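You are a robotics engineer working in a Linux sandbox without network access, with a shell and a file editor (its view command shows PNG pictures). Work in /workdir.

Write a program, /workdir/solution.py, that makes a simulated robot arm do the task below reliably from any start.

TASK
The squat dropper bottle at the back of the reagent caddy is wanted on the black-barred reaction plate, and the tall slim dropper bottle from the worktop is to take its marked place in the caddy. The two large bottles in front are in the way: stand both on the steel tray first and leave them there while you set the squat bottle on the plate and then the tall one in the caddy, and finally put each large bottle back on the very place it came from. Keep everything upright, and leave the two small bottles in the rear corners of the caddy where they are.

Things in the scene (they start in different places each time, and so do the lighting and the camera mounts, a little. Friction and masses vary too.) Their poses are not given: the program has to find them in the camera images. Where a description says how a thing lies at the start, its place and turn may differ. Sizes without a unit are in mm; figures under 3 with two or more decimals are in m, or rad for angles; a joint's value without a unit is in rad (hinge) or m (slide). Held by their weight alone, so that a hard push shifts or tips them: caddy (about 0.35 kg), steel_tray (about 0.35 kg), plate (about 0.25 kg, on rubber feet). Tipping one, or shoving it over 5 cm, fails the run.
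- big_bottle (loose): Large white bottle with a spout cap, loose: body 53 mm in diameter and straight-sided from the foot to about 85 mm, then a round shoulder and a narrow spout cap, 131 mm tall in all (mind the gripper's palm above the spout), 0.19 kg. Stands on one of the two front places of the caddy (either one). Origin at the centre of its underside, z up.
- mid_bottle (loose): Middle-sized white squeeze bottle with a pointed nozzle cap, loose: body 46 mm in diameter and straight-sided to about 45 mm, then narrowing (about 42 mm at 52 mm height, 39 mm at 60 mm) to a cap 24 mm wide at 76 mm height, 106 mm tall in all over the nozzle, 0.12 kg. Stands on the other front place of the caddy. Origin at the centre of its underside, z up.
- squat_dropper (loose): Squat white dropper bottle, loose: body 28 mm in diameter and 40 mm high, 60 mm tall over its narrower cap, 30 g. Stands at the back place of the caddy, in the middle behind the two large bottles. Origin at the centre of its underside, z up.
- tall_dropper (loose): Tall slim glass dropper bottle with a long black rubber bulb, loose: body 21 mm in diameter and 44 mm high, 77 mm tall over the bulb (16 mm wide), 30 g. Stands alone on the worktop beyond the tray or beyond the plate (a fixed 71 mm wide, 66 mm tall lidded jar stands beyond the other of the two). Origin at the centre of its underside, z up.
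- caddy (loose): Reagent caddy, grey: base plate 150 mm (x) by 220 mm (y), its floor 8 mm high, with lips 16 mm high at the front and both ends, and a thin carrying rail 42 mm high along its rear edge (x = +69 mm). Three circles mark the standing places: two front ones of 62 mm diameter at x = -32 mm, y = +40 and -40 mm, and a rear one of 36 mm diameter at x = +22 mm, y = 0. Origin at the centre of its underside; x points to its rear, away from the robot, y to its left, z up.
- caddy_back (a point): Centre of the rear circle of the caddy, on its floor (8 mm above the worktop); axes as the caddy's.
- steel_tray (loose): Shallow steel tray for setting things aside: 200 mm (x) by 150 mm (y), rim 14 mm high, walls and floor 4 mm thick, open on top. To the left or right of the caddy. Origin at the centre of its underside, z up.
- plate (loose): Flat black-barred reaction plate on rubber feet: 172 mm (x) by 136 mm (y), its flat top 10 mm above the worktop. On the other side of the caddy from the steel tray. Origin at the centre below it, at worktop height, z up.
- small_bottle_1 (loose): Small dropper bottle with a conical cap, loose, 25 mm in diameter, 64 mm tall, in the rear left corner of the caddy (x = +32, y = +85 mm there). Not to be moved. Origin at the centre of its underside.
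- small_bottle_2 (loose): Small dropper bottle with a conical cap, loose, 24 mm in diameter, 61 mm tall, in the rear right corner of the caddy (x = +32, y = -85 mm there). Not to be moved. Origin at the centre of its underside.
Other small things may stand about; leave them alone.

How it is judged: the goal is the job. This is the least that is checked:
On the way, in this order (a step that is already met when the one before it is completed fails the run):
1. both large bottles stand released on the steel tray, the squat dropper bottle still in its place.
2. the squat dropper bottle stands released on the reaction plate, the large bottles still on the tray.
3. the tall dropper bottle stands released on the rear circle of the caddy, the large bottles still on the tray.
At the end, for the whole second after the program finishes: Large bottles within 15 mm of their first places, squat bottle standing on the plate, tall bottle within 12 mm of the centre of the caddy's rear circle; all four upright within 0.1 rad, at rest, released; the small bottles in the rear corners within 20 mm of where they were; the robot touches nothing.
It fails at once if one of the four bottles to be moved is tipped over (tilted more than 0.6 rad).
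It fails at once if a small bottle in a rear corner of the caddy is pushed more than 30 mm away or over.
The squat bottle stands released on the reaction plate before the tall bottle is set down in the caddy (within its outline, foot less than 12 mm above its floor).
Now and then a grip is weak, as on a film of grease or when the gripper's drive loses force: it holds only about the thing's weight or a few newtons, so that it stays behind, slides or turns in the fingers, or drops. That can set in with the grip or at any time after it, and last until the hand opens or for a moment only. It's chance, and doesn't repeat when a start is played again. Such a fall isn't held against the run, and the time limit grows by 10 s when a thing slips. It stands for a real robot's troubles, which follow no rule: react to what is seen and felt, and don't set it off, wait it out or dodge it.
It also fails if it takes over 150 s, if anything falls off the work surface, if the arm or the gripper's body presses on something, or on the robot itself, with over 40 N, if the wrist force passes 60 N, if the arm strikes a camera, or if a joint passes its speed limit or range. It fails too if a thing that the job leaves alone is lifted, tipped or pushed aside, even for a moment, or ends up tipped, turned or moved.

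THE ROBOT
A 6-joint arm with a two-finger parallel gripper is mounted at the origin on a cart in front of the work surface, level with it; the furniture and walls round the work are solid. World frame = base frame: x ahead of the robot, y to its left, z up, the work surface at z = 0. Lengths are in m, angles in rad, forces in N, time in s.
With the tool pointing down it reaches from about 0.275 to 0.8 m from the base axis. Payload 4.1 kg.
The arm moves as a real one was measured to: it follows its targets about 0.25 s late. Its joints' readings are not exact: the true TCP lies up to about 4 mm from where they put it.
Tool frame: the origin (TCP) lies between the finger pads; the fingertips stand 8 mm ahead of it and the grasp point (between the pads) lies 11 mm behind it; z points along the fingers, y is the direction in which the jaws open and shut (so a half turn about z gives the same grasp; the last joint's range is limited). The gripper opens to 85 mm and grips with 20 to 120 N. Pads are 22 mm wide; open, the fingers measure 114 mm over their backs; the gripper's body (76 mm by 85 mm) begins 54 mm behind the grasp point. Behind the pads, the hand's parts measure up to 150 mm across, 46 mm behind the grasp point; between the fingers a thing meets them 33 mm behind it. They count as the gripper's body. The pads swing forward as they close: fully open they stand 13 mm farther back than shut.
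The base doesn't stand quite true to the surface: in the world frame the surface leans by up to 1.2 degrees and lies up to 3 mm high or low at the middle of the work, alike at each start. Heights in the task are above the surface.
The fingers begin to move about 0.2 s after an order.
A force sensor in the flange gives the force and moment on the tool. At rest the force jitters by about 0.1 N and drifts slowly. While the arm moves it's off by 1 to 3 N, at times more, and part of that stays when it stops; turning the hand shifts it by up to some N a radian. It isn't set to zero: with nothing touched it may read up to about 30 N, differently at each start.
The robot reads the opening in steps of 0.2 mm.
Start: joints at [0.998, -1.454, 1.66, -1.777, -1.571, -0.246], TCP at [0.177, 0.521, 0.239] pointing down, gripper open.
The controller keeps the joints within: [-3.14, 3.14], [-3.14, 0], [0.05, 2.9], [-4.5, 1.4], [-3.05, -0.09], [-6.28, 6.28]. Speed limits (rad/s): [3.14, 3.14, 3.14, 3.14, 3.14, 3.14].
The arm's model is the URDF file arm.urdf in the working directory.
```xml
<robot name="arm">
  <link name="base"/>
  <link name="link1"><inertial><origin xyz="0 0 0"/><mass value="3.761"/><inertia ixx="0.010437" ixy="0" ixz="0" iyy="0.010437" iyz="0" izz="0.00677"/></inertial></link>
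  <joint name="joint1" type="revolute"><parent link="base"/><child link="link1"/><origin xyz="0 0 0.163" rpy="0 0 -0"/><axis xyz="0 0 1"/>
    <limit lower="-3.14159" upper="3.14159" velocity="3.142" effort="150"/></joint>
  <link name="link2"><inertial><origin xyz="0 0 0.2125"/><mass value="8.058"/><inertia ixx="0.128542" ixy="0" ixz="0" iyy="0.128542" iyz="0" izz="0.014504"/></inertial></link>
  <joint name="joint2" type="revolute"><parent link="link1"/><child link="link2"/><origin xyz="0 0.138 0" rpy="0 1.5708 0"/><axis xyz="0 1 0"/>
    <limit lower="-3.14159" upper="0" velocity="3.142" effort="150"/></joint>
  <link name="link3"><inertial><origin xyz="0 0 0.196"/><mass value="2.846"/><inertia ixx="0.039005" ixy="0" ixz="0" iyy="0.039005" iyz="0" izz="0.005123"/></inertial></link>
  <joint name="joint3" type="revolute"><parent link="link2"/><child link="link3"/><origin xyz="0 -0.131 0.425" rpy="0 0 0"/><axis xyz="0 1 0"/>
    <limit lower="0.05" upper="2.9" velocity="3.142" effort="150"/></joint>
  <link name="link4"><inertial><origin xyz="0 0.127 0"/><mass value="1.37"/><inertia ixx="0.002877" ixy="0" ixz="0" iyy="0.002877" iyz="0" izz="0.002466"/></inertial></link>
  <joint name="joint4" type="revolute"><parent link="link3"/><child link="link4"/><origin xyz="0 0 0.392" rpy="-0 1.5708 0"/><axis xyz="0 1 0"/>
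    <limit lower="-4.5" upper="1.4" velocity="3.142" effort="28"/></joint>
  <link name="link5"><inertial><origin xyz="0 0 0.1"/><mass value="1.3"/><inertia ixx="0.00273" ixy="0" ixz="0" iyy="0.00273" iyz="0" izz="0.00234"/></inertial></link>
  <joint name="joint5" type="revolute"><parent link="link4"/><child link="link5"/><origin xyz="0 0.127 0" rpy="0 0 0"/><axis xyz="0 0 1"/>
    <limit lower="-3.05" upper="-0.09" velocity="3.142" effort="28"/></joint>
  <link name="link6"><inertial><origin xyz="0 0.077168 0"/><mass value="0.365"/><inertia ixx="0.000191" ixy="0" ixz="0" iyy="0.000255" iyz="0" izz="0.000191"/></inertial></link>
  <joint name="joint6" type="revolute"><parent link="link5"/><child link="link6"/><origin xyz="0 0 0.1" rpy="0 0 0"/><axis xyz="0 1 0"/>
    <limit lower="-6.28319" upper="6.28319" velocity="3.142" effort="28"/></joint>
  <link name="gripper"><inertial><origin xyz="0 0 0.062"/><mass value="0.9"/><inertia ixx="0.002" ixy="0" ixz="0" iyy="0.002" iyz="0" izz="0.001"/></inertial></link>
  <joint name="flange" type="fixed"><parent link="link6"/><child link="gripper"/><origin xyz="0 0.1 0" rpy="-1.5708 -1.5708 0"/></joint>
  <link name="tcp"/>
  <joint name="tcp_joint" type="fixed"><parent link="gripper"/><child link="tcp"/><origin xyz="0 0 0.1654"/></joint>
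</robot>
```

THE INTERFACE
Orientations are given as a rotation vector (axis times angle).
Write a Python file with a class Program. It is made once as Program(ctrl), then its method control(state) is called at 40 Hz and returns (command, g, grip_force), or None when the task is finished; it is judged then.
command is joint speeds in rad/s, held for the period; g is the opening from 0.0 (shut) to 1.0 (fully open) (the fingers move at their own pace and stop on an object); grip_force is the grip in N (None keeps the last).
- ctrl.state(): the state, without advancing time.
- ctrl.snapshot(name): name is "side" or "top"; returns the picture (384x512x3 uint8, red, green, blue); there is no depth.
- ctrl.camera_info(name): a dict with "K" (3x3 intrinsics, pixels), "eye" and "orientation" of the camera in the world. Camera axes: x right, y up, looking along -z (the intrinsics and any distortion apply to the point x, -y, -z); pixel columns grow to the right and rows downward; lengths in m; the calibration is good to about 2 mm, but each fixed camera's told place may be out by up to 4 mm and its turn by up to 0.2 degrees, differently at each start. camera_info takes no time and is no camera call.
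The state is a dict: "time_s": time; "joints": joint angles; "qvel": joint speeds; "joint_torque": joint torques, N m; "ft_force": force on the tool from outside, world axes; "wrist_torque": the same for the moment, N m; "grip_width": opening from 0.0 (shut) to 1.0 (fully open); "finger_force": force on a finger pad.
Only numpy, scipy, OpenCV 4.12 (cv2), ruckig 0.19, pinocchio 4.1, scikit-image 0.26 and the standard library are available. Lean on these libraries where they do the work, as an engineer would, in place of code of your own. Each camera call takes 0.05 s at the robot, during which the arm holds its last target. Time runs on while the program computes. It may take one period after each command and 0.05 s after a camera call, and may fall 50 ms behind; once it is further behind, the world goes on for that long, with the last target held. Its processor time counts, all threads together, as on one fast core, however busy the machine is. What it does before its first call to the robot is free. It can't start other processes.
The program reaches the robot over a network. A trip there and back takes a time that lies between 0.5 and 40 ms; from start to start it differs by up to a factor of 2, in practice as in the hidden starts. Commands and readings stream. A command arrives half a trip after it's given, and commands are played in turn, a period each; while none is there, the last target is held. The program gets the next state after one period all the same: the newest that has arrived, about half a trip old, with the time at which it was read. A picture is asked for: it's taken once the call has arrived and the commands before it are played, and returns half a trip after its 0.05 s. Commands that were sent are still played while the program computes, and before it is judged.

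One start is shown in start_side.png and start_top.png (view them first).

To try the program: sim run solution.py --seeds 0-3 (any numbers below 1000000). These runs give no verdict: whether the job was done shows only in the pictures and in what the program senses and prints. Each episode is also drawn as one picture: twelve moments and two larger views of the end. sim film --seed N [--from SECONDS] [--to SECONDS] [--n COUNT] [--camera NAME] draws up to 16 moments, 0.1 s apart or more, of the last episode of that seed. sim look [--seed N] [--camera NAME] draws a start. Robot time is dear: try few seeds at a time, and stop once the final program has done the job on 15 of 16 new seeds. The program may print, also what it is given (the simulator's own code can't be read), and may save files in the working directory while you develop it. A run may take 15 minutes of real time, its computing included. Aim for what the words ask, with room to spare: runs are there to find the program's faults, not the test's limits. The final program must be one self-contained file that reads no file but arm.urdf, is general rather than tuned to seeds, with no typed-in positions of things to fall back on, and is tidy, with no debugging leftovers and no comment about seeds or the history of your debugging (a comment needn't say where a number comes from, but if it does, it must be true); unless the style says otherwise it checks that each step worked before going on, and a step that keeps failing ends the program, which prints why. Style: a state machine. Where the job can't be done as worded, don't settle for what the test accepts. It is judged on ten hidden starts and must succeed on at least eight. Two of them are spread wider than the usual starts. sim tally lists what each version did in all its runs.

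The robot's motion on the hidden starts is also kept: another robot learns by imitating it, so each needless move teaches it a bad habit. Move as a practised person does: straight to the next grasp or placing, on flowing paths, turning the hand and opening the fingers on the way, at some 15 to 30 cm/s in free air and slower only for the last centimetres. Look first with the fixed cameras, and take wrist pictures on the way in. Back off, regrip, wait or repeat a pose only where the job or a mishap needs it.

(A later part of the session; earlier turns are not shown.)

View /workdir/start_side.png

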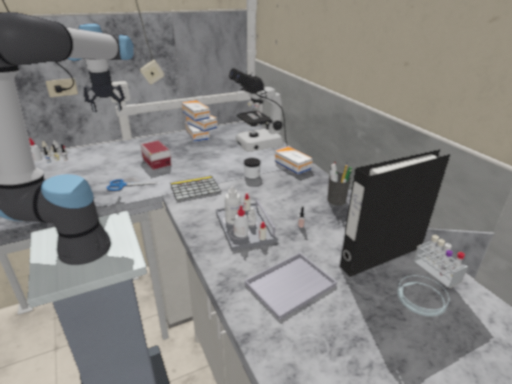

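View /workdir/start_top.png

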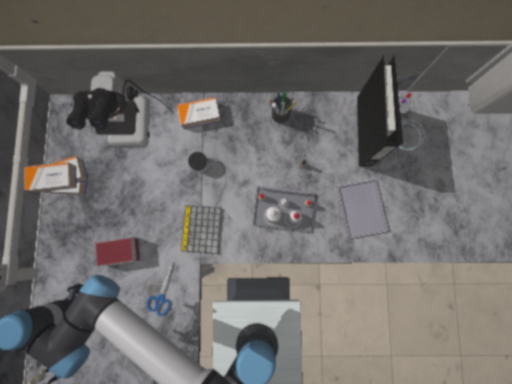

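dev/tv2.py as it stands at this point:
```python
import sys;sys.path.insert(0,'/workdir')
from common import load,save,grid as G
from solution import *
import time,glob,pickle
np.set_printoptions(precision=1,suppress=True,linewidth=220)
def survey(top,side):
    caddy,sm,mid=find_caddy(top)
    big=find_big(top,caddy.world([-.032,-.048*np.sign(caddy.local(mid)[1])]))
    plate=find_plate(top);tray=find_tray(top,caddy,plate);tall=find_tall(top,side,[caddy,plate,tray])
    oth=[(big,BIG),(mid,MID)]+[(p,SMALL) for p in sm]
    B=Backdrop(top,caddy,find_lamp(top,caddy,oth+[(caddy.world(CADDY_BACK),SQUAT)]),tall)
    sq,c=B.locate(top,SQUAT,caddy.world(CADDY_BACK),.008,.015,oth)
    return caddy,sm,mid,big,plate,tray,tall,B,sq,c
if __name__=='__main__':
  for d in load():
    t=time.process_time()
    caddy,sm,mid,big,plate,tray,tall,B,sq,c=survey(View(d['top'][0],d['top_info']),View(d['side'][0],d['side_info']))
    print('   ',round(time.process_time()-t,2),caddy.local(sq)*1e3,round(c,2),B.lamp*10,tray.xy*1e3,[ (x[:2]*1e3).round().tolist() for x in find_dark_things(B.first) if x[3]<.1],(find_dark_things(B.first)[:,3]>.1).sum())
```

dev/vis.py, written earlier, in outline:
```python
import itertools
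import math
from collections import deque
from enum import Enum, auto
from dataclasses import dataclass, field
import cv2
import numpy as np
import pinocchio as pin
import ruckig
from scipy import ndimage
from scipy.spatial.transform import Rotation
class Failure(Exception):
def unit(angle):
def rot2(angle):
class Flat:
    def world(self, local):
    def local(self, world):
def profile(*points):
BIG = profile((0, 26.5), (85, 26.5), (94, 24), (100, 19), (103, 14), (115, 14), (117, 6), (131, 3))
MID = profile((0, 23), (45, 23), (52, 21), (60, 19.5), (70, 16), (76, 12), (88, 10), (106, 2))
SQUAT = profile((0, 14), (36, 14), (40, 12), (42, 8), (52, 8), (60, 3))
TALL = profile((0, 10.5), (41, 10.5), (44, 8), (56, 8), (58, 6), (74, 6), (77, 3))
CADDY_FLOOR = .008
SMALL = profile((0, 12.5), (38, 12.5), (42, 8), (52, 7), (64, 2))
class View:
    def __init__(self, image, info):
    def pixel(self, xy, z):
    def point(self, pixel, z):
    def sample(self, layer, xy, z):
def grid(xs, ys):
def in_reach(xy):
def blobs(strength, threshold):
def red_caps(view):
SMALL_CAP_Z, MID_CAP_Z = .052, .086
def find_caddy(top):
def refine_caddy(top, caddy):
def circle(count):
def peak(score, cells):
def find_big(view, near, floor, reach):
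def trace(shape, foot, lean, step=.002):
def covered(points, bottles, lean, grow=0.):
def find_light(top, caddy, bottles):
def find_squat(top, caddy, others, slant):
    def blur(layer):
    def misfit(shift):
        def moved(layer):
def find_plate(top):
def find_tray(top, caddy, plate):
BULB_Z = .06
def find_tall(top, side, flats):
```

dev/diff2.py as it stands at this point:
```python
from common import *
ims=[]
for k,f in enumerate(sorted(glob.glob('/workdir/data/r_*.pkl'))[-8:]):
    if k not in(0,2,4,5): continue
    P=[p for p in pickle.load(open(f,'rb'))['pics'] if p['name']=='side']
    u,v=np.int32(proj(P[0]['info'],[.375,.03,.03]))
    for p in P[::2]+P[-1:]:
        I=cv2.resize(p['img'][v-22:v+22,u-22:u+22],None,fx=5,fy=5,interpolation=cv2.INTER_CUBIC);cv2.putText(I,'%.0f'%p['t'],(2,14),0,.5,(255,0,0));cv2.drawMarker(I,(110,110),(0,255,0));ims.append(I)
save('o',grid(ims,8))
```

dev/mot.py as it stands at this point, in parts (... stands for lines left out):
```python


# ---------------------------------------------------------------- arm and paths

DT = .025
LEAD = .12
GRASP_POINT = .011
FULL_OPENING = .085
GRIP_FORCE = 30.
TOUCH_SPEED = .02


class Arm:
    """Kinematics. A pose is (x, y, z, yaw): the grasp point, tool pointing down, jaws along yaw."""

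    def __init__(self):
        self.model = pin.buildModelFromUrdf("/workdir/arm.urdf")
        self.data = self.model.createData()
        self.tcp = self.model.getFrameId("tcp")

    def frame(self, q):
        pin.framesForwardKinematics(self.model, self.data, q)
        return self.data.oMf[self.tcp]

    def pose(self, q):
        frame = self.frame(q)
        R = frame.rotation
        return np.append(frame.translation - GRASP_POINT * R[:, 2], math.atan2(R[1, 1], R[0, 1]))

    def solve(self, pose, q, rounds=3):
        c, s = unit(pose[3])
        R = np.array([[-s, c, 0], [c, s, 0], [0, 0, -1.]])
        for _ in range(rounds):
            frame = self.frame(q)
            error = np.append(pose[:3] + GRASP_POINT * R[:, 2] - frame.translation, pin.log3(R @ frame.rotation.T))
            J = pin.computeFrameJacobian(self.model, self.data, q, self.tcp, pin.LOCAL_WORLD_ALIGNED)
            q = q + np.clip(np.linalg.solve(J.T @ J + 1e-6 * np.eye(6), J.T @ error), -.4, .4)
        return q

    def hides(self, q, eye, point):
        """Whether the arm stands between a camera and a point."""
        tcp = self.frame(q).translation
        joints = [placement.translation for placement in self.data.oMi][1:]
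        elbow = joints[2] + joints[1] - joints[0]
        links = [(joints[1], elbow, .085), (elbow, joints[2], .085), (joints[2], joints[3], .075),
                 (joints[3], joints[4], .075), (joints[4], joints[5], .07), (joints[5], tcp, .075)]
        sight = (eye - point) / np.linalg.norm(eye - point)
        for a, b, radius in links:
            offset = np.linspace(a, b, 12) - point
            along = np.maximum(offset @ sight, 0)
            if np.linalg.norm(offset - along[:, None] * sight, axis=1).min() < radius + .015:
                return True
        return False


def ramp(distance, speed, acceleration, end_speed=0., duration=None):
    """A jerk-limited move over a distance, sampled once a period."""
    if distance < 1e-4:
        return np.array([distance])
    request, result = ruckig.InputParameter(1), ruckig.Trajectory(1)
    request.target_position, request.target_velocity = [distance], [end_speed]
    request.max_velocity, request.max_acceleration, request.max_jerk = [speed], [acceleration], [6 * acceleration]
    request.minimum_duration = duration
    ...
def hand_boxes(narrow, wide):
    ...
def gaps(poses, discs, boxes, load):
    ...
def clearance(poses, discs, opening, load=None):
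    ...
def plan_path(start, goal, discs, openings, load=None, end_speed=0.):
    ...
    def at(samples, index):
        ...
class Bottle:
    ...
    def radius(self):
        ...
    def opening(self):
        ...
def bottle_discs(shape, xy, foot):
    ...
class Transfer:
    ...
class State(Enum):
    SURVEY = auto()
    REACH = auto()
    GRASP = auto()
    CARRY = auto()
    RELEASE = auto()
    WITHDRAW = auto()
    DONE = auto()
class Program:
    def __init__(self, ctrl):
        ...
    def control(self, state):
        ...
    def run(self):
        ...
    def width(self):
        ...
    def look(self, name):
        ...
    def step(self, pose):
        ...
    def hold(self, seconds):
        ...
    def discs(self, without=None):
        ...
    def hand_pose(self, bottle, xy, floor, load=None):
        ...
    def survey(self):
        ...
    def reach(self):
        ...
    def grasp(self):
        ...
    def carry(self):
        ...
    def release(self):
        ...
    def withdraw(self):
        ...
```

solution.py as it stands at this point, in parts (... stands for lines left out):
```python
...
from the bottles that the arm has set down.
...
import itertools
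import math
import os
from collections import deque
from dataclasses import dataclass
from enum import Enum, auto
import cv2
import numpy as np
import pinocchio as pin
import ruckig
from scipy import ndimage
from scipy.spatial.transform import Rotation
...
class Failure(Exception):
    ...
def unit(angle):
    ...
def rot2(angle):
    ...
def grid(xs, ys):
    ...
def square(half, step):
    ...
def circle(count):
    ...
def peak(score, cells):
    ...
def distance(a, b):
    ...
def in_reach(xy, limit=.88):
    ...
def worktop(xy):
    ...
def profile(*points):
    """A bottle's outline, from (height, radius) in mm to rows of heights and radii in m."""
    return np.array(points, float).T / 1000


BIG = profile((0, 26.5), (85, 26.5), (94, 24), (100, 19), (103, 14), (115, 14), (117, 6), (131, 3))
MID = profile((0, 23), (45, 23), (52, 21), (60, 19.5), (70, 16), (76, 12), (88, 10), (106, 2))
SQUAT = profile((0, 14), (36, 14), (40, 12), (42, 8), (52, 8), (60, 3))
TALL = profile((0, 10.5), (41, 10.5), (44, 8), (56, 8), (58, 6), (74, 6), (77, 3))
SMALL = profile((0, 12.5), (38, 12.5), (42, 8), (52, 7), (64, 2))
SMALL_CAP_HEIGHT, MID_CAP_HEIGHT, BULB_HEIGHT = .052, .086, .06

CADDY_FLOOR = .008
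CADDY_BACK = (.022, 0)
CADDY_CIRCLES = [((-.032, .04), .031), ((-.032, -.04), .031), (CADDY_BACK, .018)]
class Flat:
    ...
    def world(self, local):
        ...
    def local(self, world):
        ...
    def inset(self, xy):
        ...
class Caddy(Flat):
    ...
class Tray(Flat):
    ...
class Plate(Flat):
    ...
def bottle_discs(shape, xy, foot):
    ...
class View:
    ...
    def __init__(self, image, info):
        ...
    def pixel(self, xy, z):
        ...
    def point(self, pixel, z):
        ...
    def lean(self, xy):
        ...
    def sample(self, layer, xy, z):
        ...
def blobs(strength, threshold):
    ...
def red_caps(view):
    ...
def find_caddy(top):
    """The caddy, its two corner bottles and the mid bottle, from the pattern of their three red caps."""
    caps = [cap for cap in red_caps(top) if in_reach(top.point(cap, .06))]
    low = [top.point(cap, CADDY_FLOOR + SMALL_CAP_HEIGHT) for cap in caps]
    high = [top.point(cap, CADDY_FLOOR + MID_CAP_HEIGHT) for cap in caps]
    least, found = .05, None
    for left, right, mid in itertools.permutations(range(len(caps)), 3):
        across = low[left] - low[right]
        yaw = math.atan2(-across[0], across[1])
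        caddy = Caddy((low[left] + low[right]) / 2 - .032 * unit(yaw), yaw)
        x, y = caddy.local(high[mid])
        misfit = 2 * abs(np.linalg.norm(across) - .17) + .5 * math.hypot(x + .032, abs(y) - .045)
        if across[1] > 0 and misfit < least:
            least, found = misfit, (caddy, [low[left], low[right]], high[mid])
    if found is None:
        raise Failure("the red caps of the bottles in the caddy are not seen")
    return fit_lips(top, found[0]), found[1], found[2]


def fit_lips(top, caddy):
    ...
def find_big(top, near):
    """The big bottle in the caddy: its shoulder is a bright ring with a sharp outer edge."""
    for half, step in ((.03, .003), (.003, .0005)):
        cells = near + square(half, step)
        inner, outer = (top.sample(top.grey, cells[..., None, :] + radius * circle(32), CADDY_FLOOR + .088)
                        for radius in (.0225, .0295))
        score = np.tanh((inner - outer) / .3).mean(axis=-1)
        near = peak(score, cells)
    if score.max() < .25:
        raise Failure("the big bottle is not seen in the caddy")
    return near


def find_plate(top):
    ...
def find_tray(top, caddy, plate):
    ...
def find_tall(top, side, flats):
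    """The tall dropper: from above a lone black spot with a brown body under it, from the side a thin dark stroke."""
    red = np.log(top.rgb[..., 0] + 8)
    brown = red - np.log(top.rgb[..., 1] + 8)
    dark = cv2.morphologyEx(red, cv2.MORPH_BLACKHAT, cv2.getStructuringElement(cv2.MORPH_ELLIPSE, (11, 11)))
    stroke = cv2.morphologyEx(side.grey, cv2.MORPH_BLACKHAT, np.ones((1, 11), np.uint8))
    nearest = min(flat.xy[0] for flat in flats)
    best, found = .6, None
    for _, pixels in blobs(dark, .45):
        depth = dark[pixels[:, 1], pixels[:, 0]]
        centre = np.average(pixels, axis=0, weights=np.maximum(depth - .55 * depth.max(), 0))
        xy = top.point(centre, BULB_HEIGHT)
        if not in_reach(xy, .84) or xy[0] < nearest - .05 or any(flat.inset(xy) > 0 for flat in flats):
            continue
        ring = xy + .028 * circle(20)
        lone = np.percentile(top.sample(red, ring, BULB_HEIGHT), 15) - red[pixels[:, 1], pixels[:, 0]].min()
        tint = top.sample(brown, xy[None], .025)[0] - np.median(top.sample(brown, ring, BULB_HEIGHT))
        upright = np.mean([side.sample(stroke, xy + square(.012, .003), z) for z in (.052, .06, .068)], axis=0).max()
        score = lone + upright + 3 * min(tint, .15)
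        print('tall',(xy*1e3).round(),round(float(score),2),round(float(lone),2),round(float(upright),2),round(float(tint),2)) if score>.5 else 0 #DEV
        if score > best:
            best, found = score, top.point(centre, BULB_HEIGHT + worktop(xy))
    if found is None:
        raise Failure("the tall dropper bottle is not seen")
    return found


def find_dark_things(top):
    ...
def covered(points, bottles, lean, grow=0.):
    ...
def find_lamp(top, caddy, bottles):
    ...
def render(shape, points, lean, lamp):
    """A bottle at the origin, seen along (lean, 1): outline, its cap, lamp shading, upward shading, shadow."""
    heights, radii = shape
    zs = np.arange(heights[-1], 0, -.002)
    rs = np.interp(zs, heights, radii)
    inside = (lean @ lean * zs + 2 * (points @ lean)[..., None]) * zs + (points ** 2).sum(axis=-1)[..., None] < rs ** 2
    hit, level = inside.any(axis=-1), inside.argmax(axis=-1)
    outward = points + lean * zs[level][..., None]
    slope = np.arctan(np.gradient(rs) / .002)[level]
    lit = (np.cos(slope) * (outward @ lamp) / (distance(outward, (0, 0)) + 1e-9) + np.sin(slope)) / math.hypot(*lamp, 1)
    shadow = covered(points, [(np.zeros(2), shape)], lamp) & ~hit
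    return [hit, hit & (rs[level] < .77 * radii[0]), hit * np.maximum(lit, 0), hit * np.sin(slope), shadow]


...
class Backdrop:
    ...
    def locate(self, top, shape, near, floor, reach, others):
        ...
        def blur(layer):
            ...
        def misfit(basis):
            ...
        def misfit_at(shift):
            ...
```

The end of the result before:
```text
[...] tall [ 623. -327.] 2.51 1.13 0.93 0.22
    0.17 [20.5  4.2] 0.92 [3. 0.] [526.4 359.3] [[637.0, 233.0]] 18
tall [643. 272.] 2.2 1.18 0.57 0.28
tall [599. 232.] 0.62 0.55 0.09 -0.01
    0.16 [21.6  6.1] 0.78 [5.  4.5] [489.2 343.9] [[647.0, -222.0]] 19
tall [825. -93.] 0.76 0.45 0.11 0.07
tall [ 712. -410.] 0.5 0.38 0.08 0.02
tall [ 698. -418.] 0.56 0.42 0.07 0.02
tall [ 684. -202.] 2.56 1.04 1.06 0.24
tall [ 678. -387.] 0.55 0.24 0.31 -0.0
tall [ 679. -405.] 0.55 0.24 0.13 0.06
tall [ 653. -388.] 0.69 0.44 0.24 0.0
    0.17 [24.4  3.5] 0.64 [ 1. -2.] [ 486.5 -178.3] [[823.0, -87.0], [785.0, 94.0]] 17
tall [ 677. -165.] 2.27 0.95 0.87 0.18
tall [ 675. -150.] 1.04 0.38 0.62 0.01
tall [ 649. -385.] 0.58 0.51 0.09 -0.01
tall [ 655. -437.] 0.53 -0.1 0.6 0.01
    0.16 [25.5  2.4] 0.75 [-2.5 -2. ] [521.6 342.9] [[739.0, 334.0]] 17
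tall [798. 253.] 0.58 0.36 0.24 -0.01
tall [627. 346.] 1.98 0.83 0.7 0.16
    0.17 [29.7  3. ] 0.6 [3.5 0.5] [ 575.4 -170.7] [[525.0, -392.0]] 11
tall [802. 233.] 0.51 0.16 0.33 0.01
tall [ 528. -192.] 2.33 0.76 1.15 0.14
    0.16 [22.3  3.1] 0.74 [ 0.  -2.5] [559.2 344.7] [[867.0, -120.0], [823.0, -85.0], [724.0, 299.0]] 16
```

```bash
cd /workdir/dev; sed -i '/#DEV/d; s/best, found = .6, None/best, found = 1.1, None/' ../solution.py; cat > sq.py <<'E'
from tv2 import *
import vis
ims=[]
for f in sorted(glob.glob('/workdir/data/r_*.pkl'))[:8]:
    P=pickle.load(open(f,'rb'))['pics'];V=lambda p:View(p['img'],p['info'])
    top,side=V(P[0]),V(P[1])
    caddy,sm,mid,big,plate,tray,tall,B,sq,c=survey(top,side)
    oth=[(big,BIG),(mid,MID)]+[(p,SMALL) for p in sm]
    old=vis.find_squat(vis.View(P[0]['img'],P[0]['info']),caddy,oth,B.lamp)[0]
    print(caddy.local(sq)*1e3,caddy.local(old)*1e3)
    S=[p for p in P if p['name']=='side'][4];s=V(S)
    caps=red_caps(s);off=[]
    for x in sm:
        p=s.pixel(x,.06);k=min(caps,key=lambda c:distance(c,p))
        if distance(k,p)<7: off.append(k-p)
    off=np.mean(off,0)
    for v,im,o in((top,P[0]['img'],0),(s,S['img'],off)):
        u,w=np.int32(v.pixel(sq,.04)+o);Z=12
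        I=cv2.resize(im[w-14:w+14,u-14:u+14],None,fx=Z,fy=Z,interpolation=cv2.INTER_CUBIC);I=cv2.normalize(I,None,0,255,cv2.NORM_MINMAX)
        for q,col in((sq,(0,255,0)),(old,(255,0,255))):
          for z in(0.008,.048,.068): cv2.circle(I,tuple(np.int32((v.pixel(q,z)+o-[u-14,w-14]+.5)*Z).tolist()),2,col,-1)
        ims.append(I)
save('o',G(ims,4))
E
python3 sq.py
```

View /workdir/pics/o.png

```text
[18.1 -5.1] [17.6 -7.3]
[19.8 -0.5] [20.   0.4]
[10.9 -3.6] [11.9 -3.7]
[21.2 -1.2] [22.2 -1. ]
numpy/_core/fromnumeric.py:3860: RuntimeWarning: Mean of empty slice.
  return _methods._mean(a, axis=axis, dtype=dtype,
numpy/_core/_methods.py:144: RuntimeWarning: invalid value encountered in scalar divide
  ret = ret.dtype.type(ret / rcount)
/workdir/dev/sq.py:18: RuntimeWarning: invalid value encountered in cast
  u,w=np.int32(v.pixel(sq,.04)+o);Z=12
/workdir/dev/sq.py:19: RuntimeWarning: overflow encountered in scalar subtract
  I=cv2.resize(im[w-14:w+14,u-14:u+14],None,fx=Z,fy=Z,interpolation=cv2.INTER_CUBIC);I=cv2.normalize(I,None,0,255,cv2.NORM_MINMAX)
Traceback (most recent call last):
  File "/workdir/dev/sq.py", line 19, in <module>
    I=cv2.resize(im[w-14:w+14,u-14:u+14],None,fx=Z,fy=Z,interpolation=cv2.INTER_CUBIC);I=cv2.normalize(I,None,0,255,cv2.NORM_MINMAX)
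cv2.error: OpenCV(4.12.0) /io/opencv/modules/imgproc/src/resize.cpp:4208: error: (-215:Assertion failed) !ssize.empty() in function 'resize'
```

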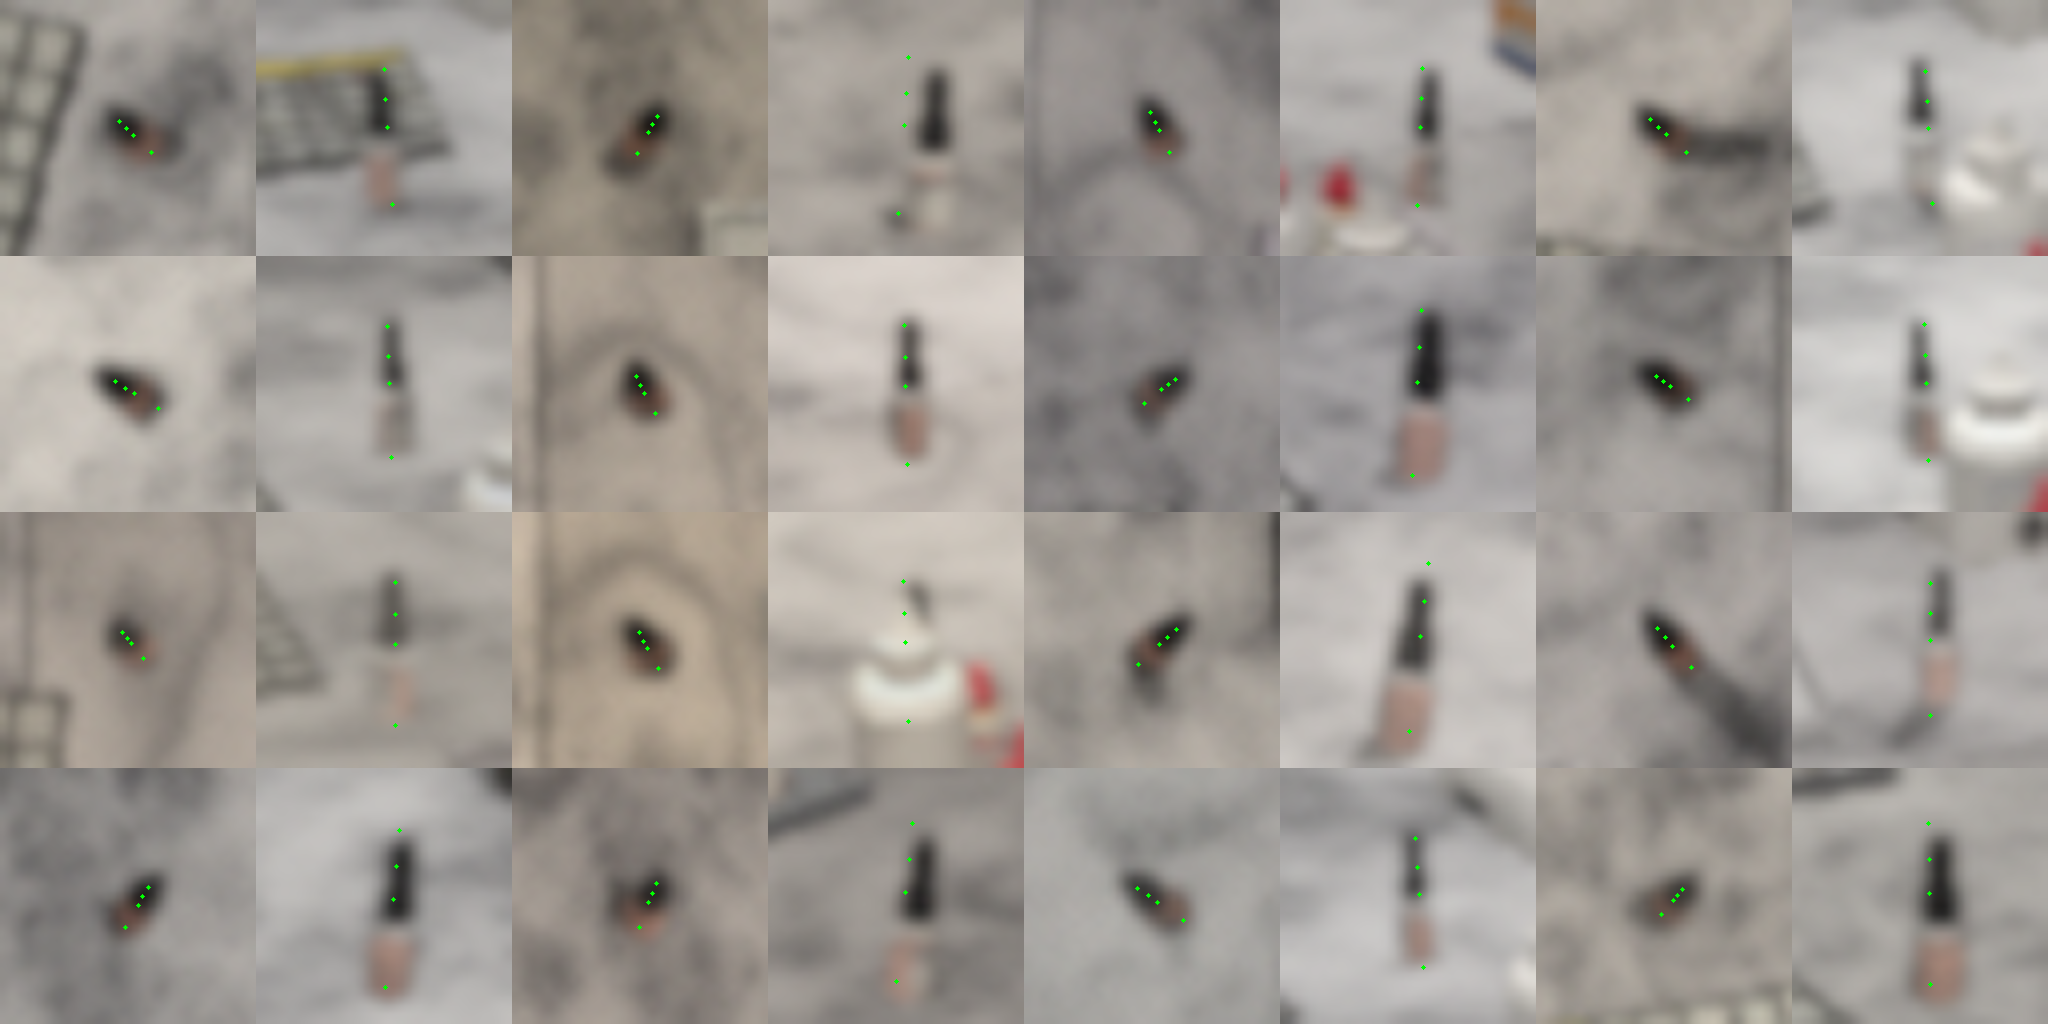

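```bash
cd /workdir/dev; sed -i 's/off=np.mean(off,0)/off=np.mean(off,0) if off else np.zeros(2)/' sq.py; python3 sq.py
```

View /workdir/pics/o.png

```text
[18.1 -5.1] [17.6 -7.3]
[19.8 -0.5] [20.   0.4]
[10.9 -3.6] [11.9 -3.7]
[21.2 -1.2] [22.2 -1. ]
[21.4  2.9] [21.6  2. ]
[23.6  3.2] [23.5  4.2]
[23.5 -7.9] [14.6 -9.5]
[21.7  2. ] [20.9  0.9]
```

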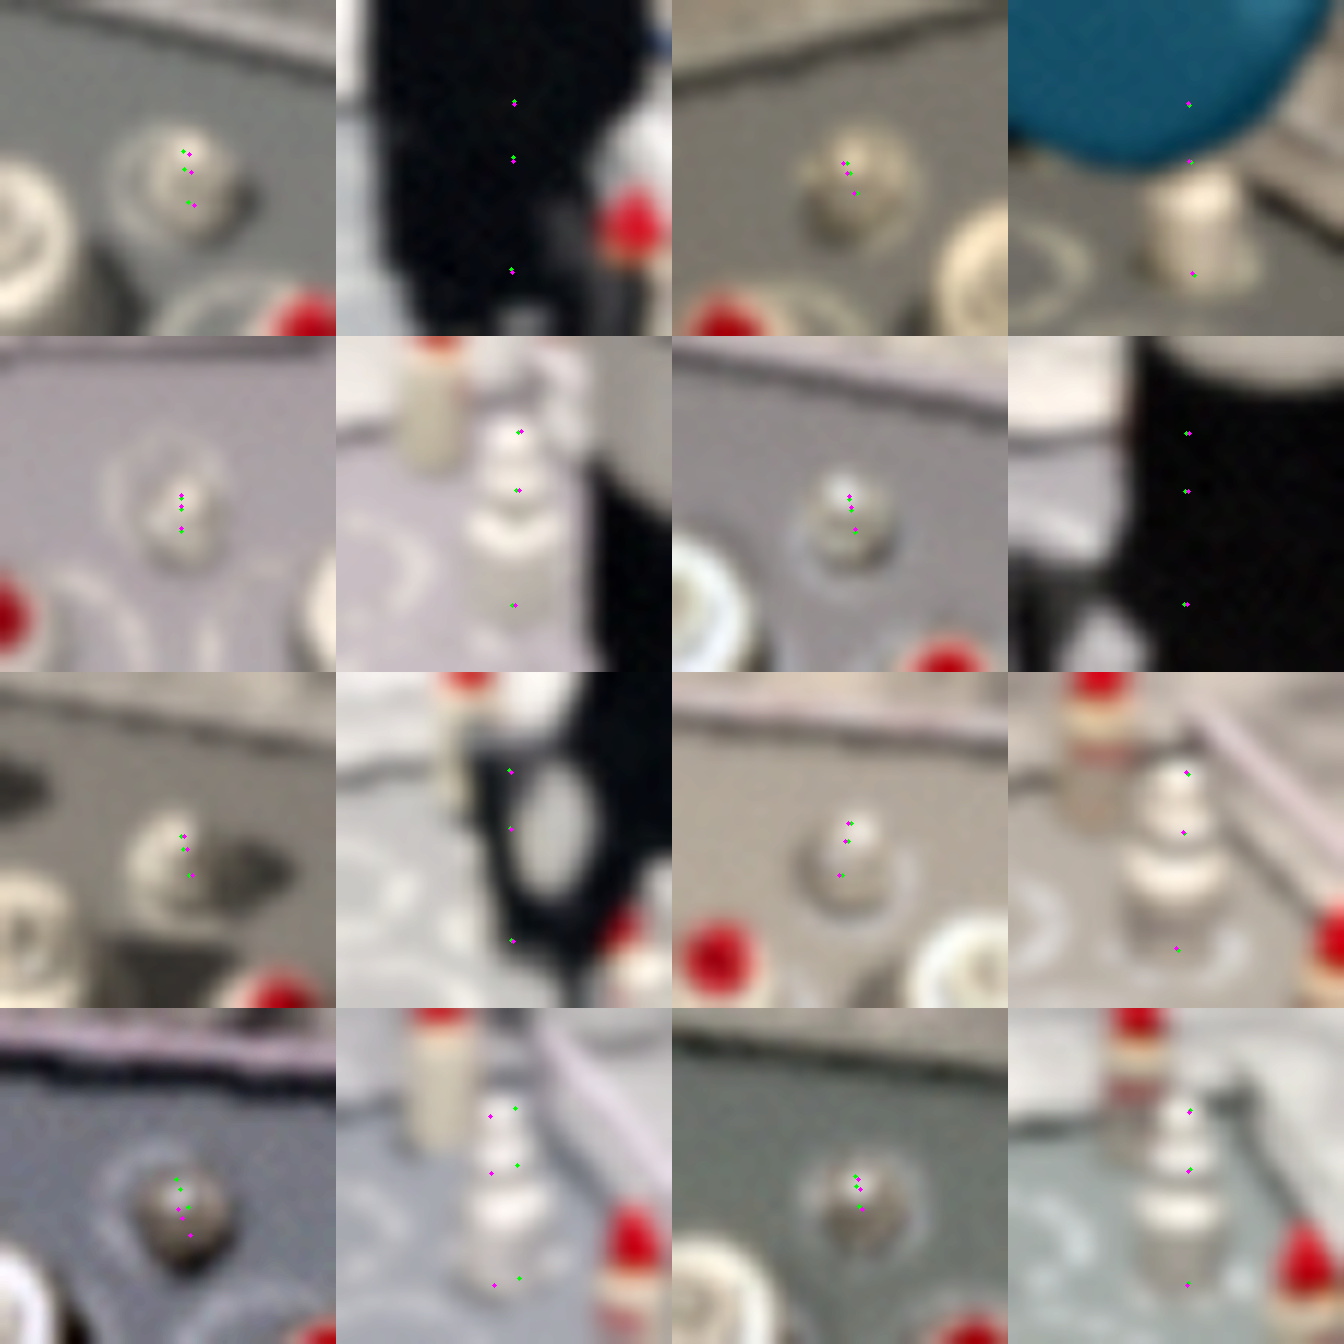

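```bash
cd /workdir/dev; python3 - <<'E'
s=open('../solution.py').read()
s=s.replace("SQUAT = profile((0, 14), (36, 14), (40, 12), (42, 8), (52, 8), (60, 3))","SQUAT = profile((0, 14), (30, 14), (34, 12), (37, 8.5), (48, 8.5), (52, 5.5), (57, 5), (60, 2))")
open('../solution.py','w').write(s)
E
cat > sq2.py <<'E'
from tv2 import *
import solution as S
D=load();prep=[]
for d in D:
    top=View(d['top'][0],d['top_info']);r=survey(top,View(d['side'][0],d['side_info']));prep.append((d,r))
def ev(name):
    R=[];C=[]
    for d,(caddy,sm,mid,big,plate,tray,tall,B,sq,c) in prep:
        oth=[(big,BIG),(mid,MID)]+[(p,SMALL) for p in sm];r=[]
        for im in d['top']:
            B.first=View(im,d['top_info']);x,c=B.locate(B.first,SQUAT,caddy.world(CADDY_BACK),.008,.015,oth);r.append(caddy.local(x)*1e3);C.append(c)
        R.append(r)
    R=np.array(R);print(name,'conf',np.mean(C).round(3),'spread',np.ptp(R,axis=1).max().round(1));print(R.mean(1).T)
ev('base')
r0=S.render
def variant(fn):
    def render(shape, points, lean, lamp):
        heights, radii = shape
        zs = np.arange(heights[-1], 0, -.001);rs = np.interp(zs, heights, radii)
        inside = (lean @ lean * zs + 2 * (points @ lean)[..., None]) * zs + (points ** 2).sum(axis=-1)[..., None] < rs ** 2
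        hit, level = inside.any(axis=-1), inside.argmax(axis=-1)
        outward = points + lean * zs[level][..., None]
        slope = np.arctan(np.gradient(rs) / .001)[level]
        f=lambda l:(np.cos(slope) * (outward @ l) / (distance(outward, (0, 0)) + 1e-9) + np.sin(slope)) / math.hypot(*l, 1)
        return fn(hit,zs[level]/heights[-1],np.maximum(f(lamp),0),np.sin(slope),f(lean))+[covered(points, [(np.zeros(2), shape)], lamp) & ~hit]
    S.render=render
variant(lambda h,z,l,u,v:[h,h*z,h*l,h*u]);ev('z')
variant(lambda h,z,l,u,v:[h,h*z,h*l,0*h]);ev('z,noup')
variant(lambda h,z,l,u,v:[h,h*z**3,h*l,0*h]);ev('z3,noup')
variant(lambda h,z,l,u,v:[h,h*(z>.8),h*l,0*h]);ev('tip,noup')
variant(lambda h,z,l,u,v:[h,0*h,h*l,0*h]);ev('lit only')
E
python3 sq2.py
```

```text
base conf 0.736 spread 12.3
[[18.5 19.8 11.9 21.4 23.2 23.8 18.6 23.7 23.6 14.5 17.6 22.6 24.1 27.5 31.9 22. ]
 [-7.  -0.5 -3.7  2.9 -0.8  4.6 -8.9  2.3  2.3 -3.1  4.9  6.3  5.4  2.   4.2  4.8]]
z conf 0.76 spread 1.1
[[18.5 19.8 11.9 21.4 24.2 23.9 19.9 22.7 23.6 24.7 21.5 21.6 25.4 28.7 30.6 22.1]
 [-7.  -0.5 -3.7  2.9 -0.5  4.2 -8.5  2.1  2.3 -2.4  4.1  6.1  3.6  2.8  4.1  4.1]]
z,noup conf 0.74 spread 1.1
[[18.5 19.8 11.9 21.6 25.1 23.1 19.9 22.5 22.8 23.7 23.3 21.6 26.9 28.7 30.6 21.9]
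 [-7.  -0.5 -3.7  2.  -0.3  2.1 -8.5  1.1  1.2 -2.2  2.9  6.1  0.9  2.8  3.7  5.1]]
z3,noup conf 0.754 spread 2.1
[[18.5 19.6 11.5 21.8 25.1 22.7 18.9 21.9 22.  22.8 23.3 21.6 25.8 28.7 28.7 22.1]
 [-7.  -1.5 -3.7  2.7 -0.3  3.1 -8.6  1.   0.  -1.4  2.9  6.1  1.7  2.8  2.8  4.1]]
tip,noup conf 0.755 spread 4.0
[[18.5 19.6 10.9 21.7 26.3 22.7 19.3 21.9 22.  22.7 23.7 21.6 25.7 28.7 27.7 22.1]
 [-7.  -1.5 -3.6  3.  -1.1  3.1 -8.9  1.   0.  -2.1  2.8  6.1  2.   2.8  2.7  4.1]]
lit only conf 0.674 spread 1.1
[[18.7 19.8 18.5 21.6 31.  24.6 14.9 22.4 22.8 11.8 22.4 21.9 23.2 29.6 24.1 21.9]
 [-7.9 -0.5 -4.6  2.  -2.   6.7 -8.5  4.1  1.2 -6.4  3.   5.1  4.6  2.6 -0.8  5.1]]
```

```bash
cd /workdir; python3 - <<'E'
s=open('solution.py').read()
s=s.replace("outline, its cap, lamp shading, upward shading, shadow","outline, shading by height, lamp and slope, shadow")
s=s.replace("hit & (rs[level] < .77 * radii[0])","hit * (zs[level] / heights[-1]) ** 2")
s=s.replace("np.arange(heights[-1], 0, -.002)","np.arange(heights[-1], 0, -.0015)").replace("np.gradient(rs) / .002","np.gradient(rs) / .0015")
s+='''

# ---------------------------------------------------------------- arm and paths

DT = .025
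LEAD = .12                  # the part of the arm's lag that is cancelled by leading the target, s
GRASP_POINT = .011          # behind the TCP
FINGERTIPS = .019           # ahead of the grasp point
FULL_OPENING = .085
GRIP_FORCE = 30.
ROOM = .022                 # distance that the hand likes to keep from things


class Arm:
    """Kinematics. A pose is (x, y, z, yaw): the grasp point, with the tool pointing down and the jaws along yaw."""

    def __init__(self):
        beside = os.path.join(os.path.dirname(globals().get("__file__", "")), "arm.urdf")
        self.model = pin.buildModelFromUrdf(beside if os.path.exists(beside) else "/workdir/arm.urdf")
        self.data = self.model.createData()
        self.tcp = self.model.getFrameId("tcp")

    def frame(self, q):
        pin.framesForwardKinematics(self.model, self.data, np.asarray(q))
        return self.data.oMf[self.tcp]

    def pose(self, q):
        frame = self.frame(q)
        R = frame.rotation
        return np.append(frame.translation - GRASP_POINT * R[:, 2], math.atan2(R[1, 1], R[0, 1]))

    def solve(self, pose, q, rounds=3):
        c, s = unit(pose[3])
        R = np.array([[-s, c, 0], [c, s, 0], [0, 0, -1.]])
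        for _ in range(rounds):
            frame = self.frame(q)
            error = np.append(pose[:3] + GRASP_POINT * R[:, 2] - frame.translation, pin.log3(R @ frame.rotation.T))
            J = pin.computeFrameJacobian(self.model, self.data, q, self.tcp, pin.LOCAL_WORLD_ALIGNED)
            q = q + np.clip(np.linalg.solve(J.T @ J + 1e-6 * np.eye(6), J.T @ error), -.4, .4)
        return q

    def hides(self, q, eye, point, radius):
        """Whether the arm stands between a camera and a ball about a point."""
        tcp = self.frame(q).translation
        base, shoulder, elbow, wrist1, wrist2, wrist3 = (joint.translation for joint in list(self.data.oMi)[1:])
        outer_elbow = elbow + shoulder - base
        links = [(shoulder, outer_elbow, .07), (outer_elbow, elbow, .07), (elbow, wrist1, .05),
                 (wrist1 - .2 * (wrist2 - wrist1), wrist2, .05), (wrist2, wrist3, .05), (wrist3, tcp, .06)]
        sight = (eye - point) / np.linalg.norm(eye - point)
        for a, b, thickness in links:
            offset = np.linspace(a, b, 12) - point
            if np.linalg.norm(offset - np.outer(offset @ sight, sight), axis=1).min() < thickness + radius:
                return True
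        return False
'''
open('solution.py','w').write(s)
E
cd dev; cat > ver.py <<'E'
from tv2 import *
arm=Arm();SH={'big bottle':BIG,'mid bottle':MID,'squat dropper':SQUAT,'tall dropper':TALL}
for f in sorted(glob.glob('/workdir/data/r_*.pkl'))[:8]:
    R=pickle.load(open(f,'rb'));P=R['pics'];V=lambda p:View(p['img'],p['info'])
    top=V(P[0]);caddy,sm,mid,big,plate,tray,tall,B,sq,c=survey(top,V(P[1]))
    print(f);out={n:[] for n in SH};neg={n:[] for n in SH};tm=0
    tops=[p for p in P[2:] if p['name']=='top'];first=tops[0]['bottles']
    for p in tops:
        v=V(p)
        for n,(xy,foot) in p['bottles'].items():
            oth=[(x,SH[m]) for m,(x,_) in p['bottles'].items() if m!=n]+[(x,SMALL) for x in sm]
            if not arm.hides(p['q'],v.eye,np.array([*xy,.04]),SH[n][1,0]+.02) and distance(xy,first[n][0])+(p['phase']=='WITHDRAW')>.01:
                t=time.process_time();x,c=B.locate(v,SH[n],xy,foot,.015,oth);tm=max(tm,time.process_time()-t)
                e=''
                if n[0]=='m': e=str((min((v.point(k,foot+MID_CAP_HEIGHT)-xy for k in red_caps(v)),key=np.linalg.norm)*1e3).round(0))
                out[n].append('%s%s%.2f'%(((x-xy)*1e3).round(0),e,c))
            e={'b':tray.xy,'m':tray.xy,'s':plate.world([.04,0]),'t':first[n][0]+[-.04,0]}[n[0]]
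            if min(distance(e,x) for x,_ in p['bottles'].values())>.035 and not arm.hides(p['q'],v.eye,np.array([*e,.04]),SH[n][1,0]+.02):
                neg[n].append(round(float(B.locate(v,SH[n],e,.005,.015,oth+[(xy,SH[n])])[1]),2))
    for n in SH: print(' ',n[:3],' '.join(out[n]),' NEG',max(neg[n],default=0))
print(tm)
E
python3 ver.py; python3 tv2.py | cut -c1-30
```

```text
/workdir/data/r_1799215057741.pkl
  big [-3.  0.]0.79 [-3.  0.]0.80 [3. 2.]0.85  NEG 0.01
  mid [2. 0.][1. 2.]0.96 [2. 0.][1. 1.]0.96 [2. 0.][1. 1.]0.96 [2. 0.][1. 1.]0.96 [2. 0.][1. 1.]0.96 [2. 0.][1. 1.]0.96 [4. 3.][2. 2.]0.83  NEG 0.51
  squ [4. 4.]0.88 [4. 4.]0.88 [4. 4.]0.88 [4. 4.]0.88 [4. 4.]0.88 [4. 4.]0.88  NEG -0.09
  tal [4. 2.]0.93 [4. 2.]0.90 [4. 2.]0.91  NEG -0.02
/workdir/data/r_1799215058903.pkl
  big [2. 0.]0.87 [2. 0.]0.87 [2. 2.]0.86 [2. 2.]0.86 [2. 2.]0.87 [0. 0.]0.89  NEG 0.19
  mid [3. 6.][2. 7.]0.95 [3. 6.][2. 7.]0.95 [3. 6.][2. 7.]0.95 [1. 5.][1. 5.]0.82  NEG 0.13
  squ [5. 4.]0.93 [5. 4.]0.93 [5. 4.]0.93 [5. 4.]0.93 [5. 4.]0.93 [5. 4.]0.93 [5. 4.]0.93  NEG 0.02
  tal [6. 3.]0.93 [6. 3.]0.94 [6. 3.]0.95  NEG 0.44
/workdir/data/r_1799215163839.pkl
  big [3. 0.]0.86 [5. 0.]0.84 [3. 0.]0.85 [5. 0.]0.85 [3. 0.]0.84 [5. 0.]0.85  NEG 0.1
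  mid [ 3. -3.][ 2. -0.]0.97 [ 3. -3.][ 2. -0.]0.97 [ 3. -3.][ 2. -1.]0.97 [ 3. -3.][ 2. -0.]0.97 [1. 0.][ 0. -1.]0.88  NEG 0.25
  squ [-1. -3.]0.89 [-1. -3.]0.89 [-1. -3.]0.89 [-1. -3.]0.88 [-1. -3.]0.89 [-1. -3.]0.88 [-1. -3.]0.88  NEG -1.45
  tal [ 8. -2.]0.95 [ 8. -2.]0.95 [ 8. -2.]0.96  NEG 0.01
/workdir/data/r_1799215168345.pkl
  big [-5.  2.]0.87 [-5.  2.]0.87 [-4. -2.]0.78  NEG 0.45
  mid [-5.  2.][-4.  3.]0.97 [-5.  2.][-4.  3.]0.96 [-5.  2.][-4.  3.]0.96 [-5.  2.][-4.  3.]0.96 [-5.  2.][-4.  3.]0.96 [-5.  2.][-4.  3.]0.97 [-4.  2.][-5.  2.]0.78  NEG 0.68
  squ [ 15. -16.]0.16 [1. 3.]0.63 [1. 3.]0.63 [1. 3.]0.63 [1. 3.]0.62 [1. 3.]0.62 [1. 3.]0.63  NEG -1.06
  tal [5. 5.]0.96 [5. 5.]0.96 [6. 4.]0.96  NEG 0.07
/workdir/data/r_1799215173924.pkl
  big [0. 0.]0.92 [ 0. -2.]0.94 [0. 2.]0.86  NEG -0.02
  mid [3. 0.][ 4. -0.]0.94 [3. 0.][ 3. -0.]0.88 [3. 5.][2. 2.]0.87  NEG 0.0
  squ [0. 0.]0.90 [0. 0.]0.90 [0. 0.]0.90 [0. 0.]0.90 [0. 0.]0.90 [0. 0.]0.90  NEG -0.63
  tal [4. 3.]0.92 [4. 3.]0.86 [4. 3.]0.87  NEG 0.02
/workdir/data/r_1799215175527.pkl
  big [ 0. -3.]0.90 [ 0. -3.]0.90 [ 0. -3.]0.90 [-1.  2.]0.83  NEG 0.12
  mid [ 0. -2.][-2. -3.]0.98 [ 0. -2.][-2. -3.]0.98 [ 0. -2.][-2. -3.]0.98 [ 0. -2.][-2. -3.]0.98 [ 0. -2.][-2. -3.]0.98 [ 0. -2.][-2. -3.]0.98 [-1.  2.][-3.  1.]0.80  NEG 0.11
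  squ [-2.  2.]0.89 [-2.  2.]0.88 [-2.  2.]0.89 [-2.  2.]0.89 [-2.  2.]0.89 [-2.  2.]0.89  NEG -2.08
  tal [5. 4.]0.96 [5. 4.]0.97 [5. 4.]0.97  NEG 0.02
/workdir/data/r_1799215229474.pkl
  big [0. 0.]0.93 [0. 0.]0.93 [0. 0.]0.93 [0. 0.]0.94 [0. 0.]0.93 [0. 0.]0.94 [6. 0.]0.78  NEG -0.01
  mid [0. 2.][-2. -2.]0.97 [0. 2.][-2. -2.]0.97 [0. 2.][-2. -2.]0.97 [0. 2.][-2. -2.]0.97  NEG 0.01
  squ [ 4. -3.]0.85 [ 4. -3.]0.85 [ 4. -3.]0.85 [ 4. -3.]0.86 [ 4. -3.]0.85  NEG -0.21
  tal [2. 0.]0.95 [2. 0.]0.95 [2. 0.]0.95  NEG 0.45
/workdir/data/r_1799215235838.pkl
  big [1. 3.]0.86 [1. 3.]0.86 [1. 3.]0.86 [1. 3.]0.86 [3. 2.]0.75  NEG 0.38
  mid [3. 2.][2. 2.]0.96 [3. 2.][2. 2.]0.96 [3. 2.][2. 2.]0.96 [3. 2.][2. 2.]0.96 [3. 2.][2. 2.]0.96 [3. 2.][2. 2.]0.96 [1. 0.][1. 1.]0.54  NEG 0.3
  squ [ 1. -1.]0.86 [ 1. -1.]0.86 [ 1. -1.]0.85 [ 1. -1.]0.86 [ 1. -1.]0.85 [ 1. -1.]0.86  NEG -1.13
  tal [4. 1.]0.96 [3. 1.]0.96 [3. 1.]0.96  NEG 0.0
0.0353291880000004
    0.2 [18.5 -7. ] 0.81 [0.  
    0.23 [19.8 -0.5] 0.85 [ 1.
    0.24 [11.9 -3.7] 0.65 [-4.
    0.2 [21.4  2.9] 0.81 [0. 5
    0.21 [24.2 -0.5] 0.67 [-2.
    0.17 [23.5  4.2] 0.87 [-1.
    0.22 [19.6 -9.2] 0.86 [2.5
    0.26 [22.9  1.1] 0.7 [-0.5
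    0.23 [23.6  2.3] 0.84 [-1.
    0.25 [23.7 -2.2] 0.67 [-1.
    0.22 [22.5  4. ] 0.92 [3. 
    0.19 [21.6  6.1] 0.79 [5.5
    0.25 [24.4  3.5] 0.7 [ 1. 
    0.19 [28.7  2.8] 0.74 [-2.
    0.17 [27.7  2.7] 0.57 [3. 
    0.16 [22.1  4.1] 0.78 [ 0.
```

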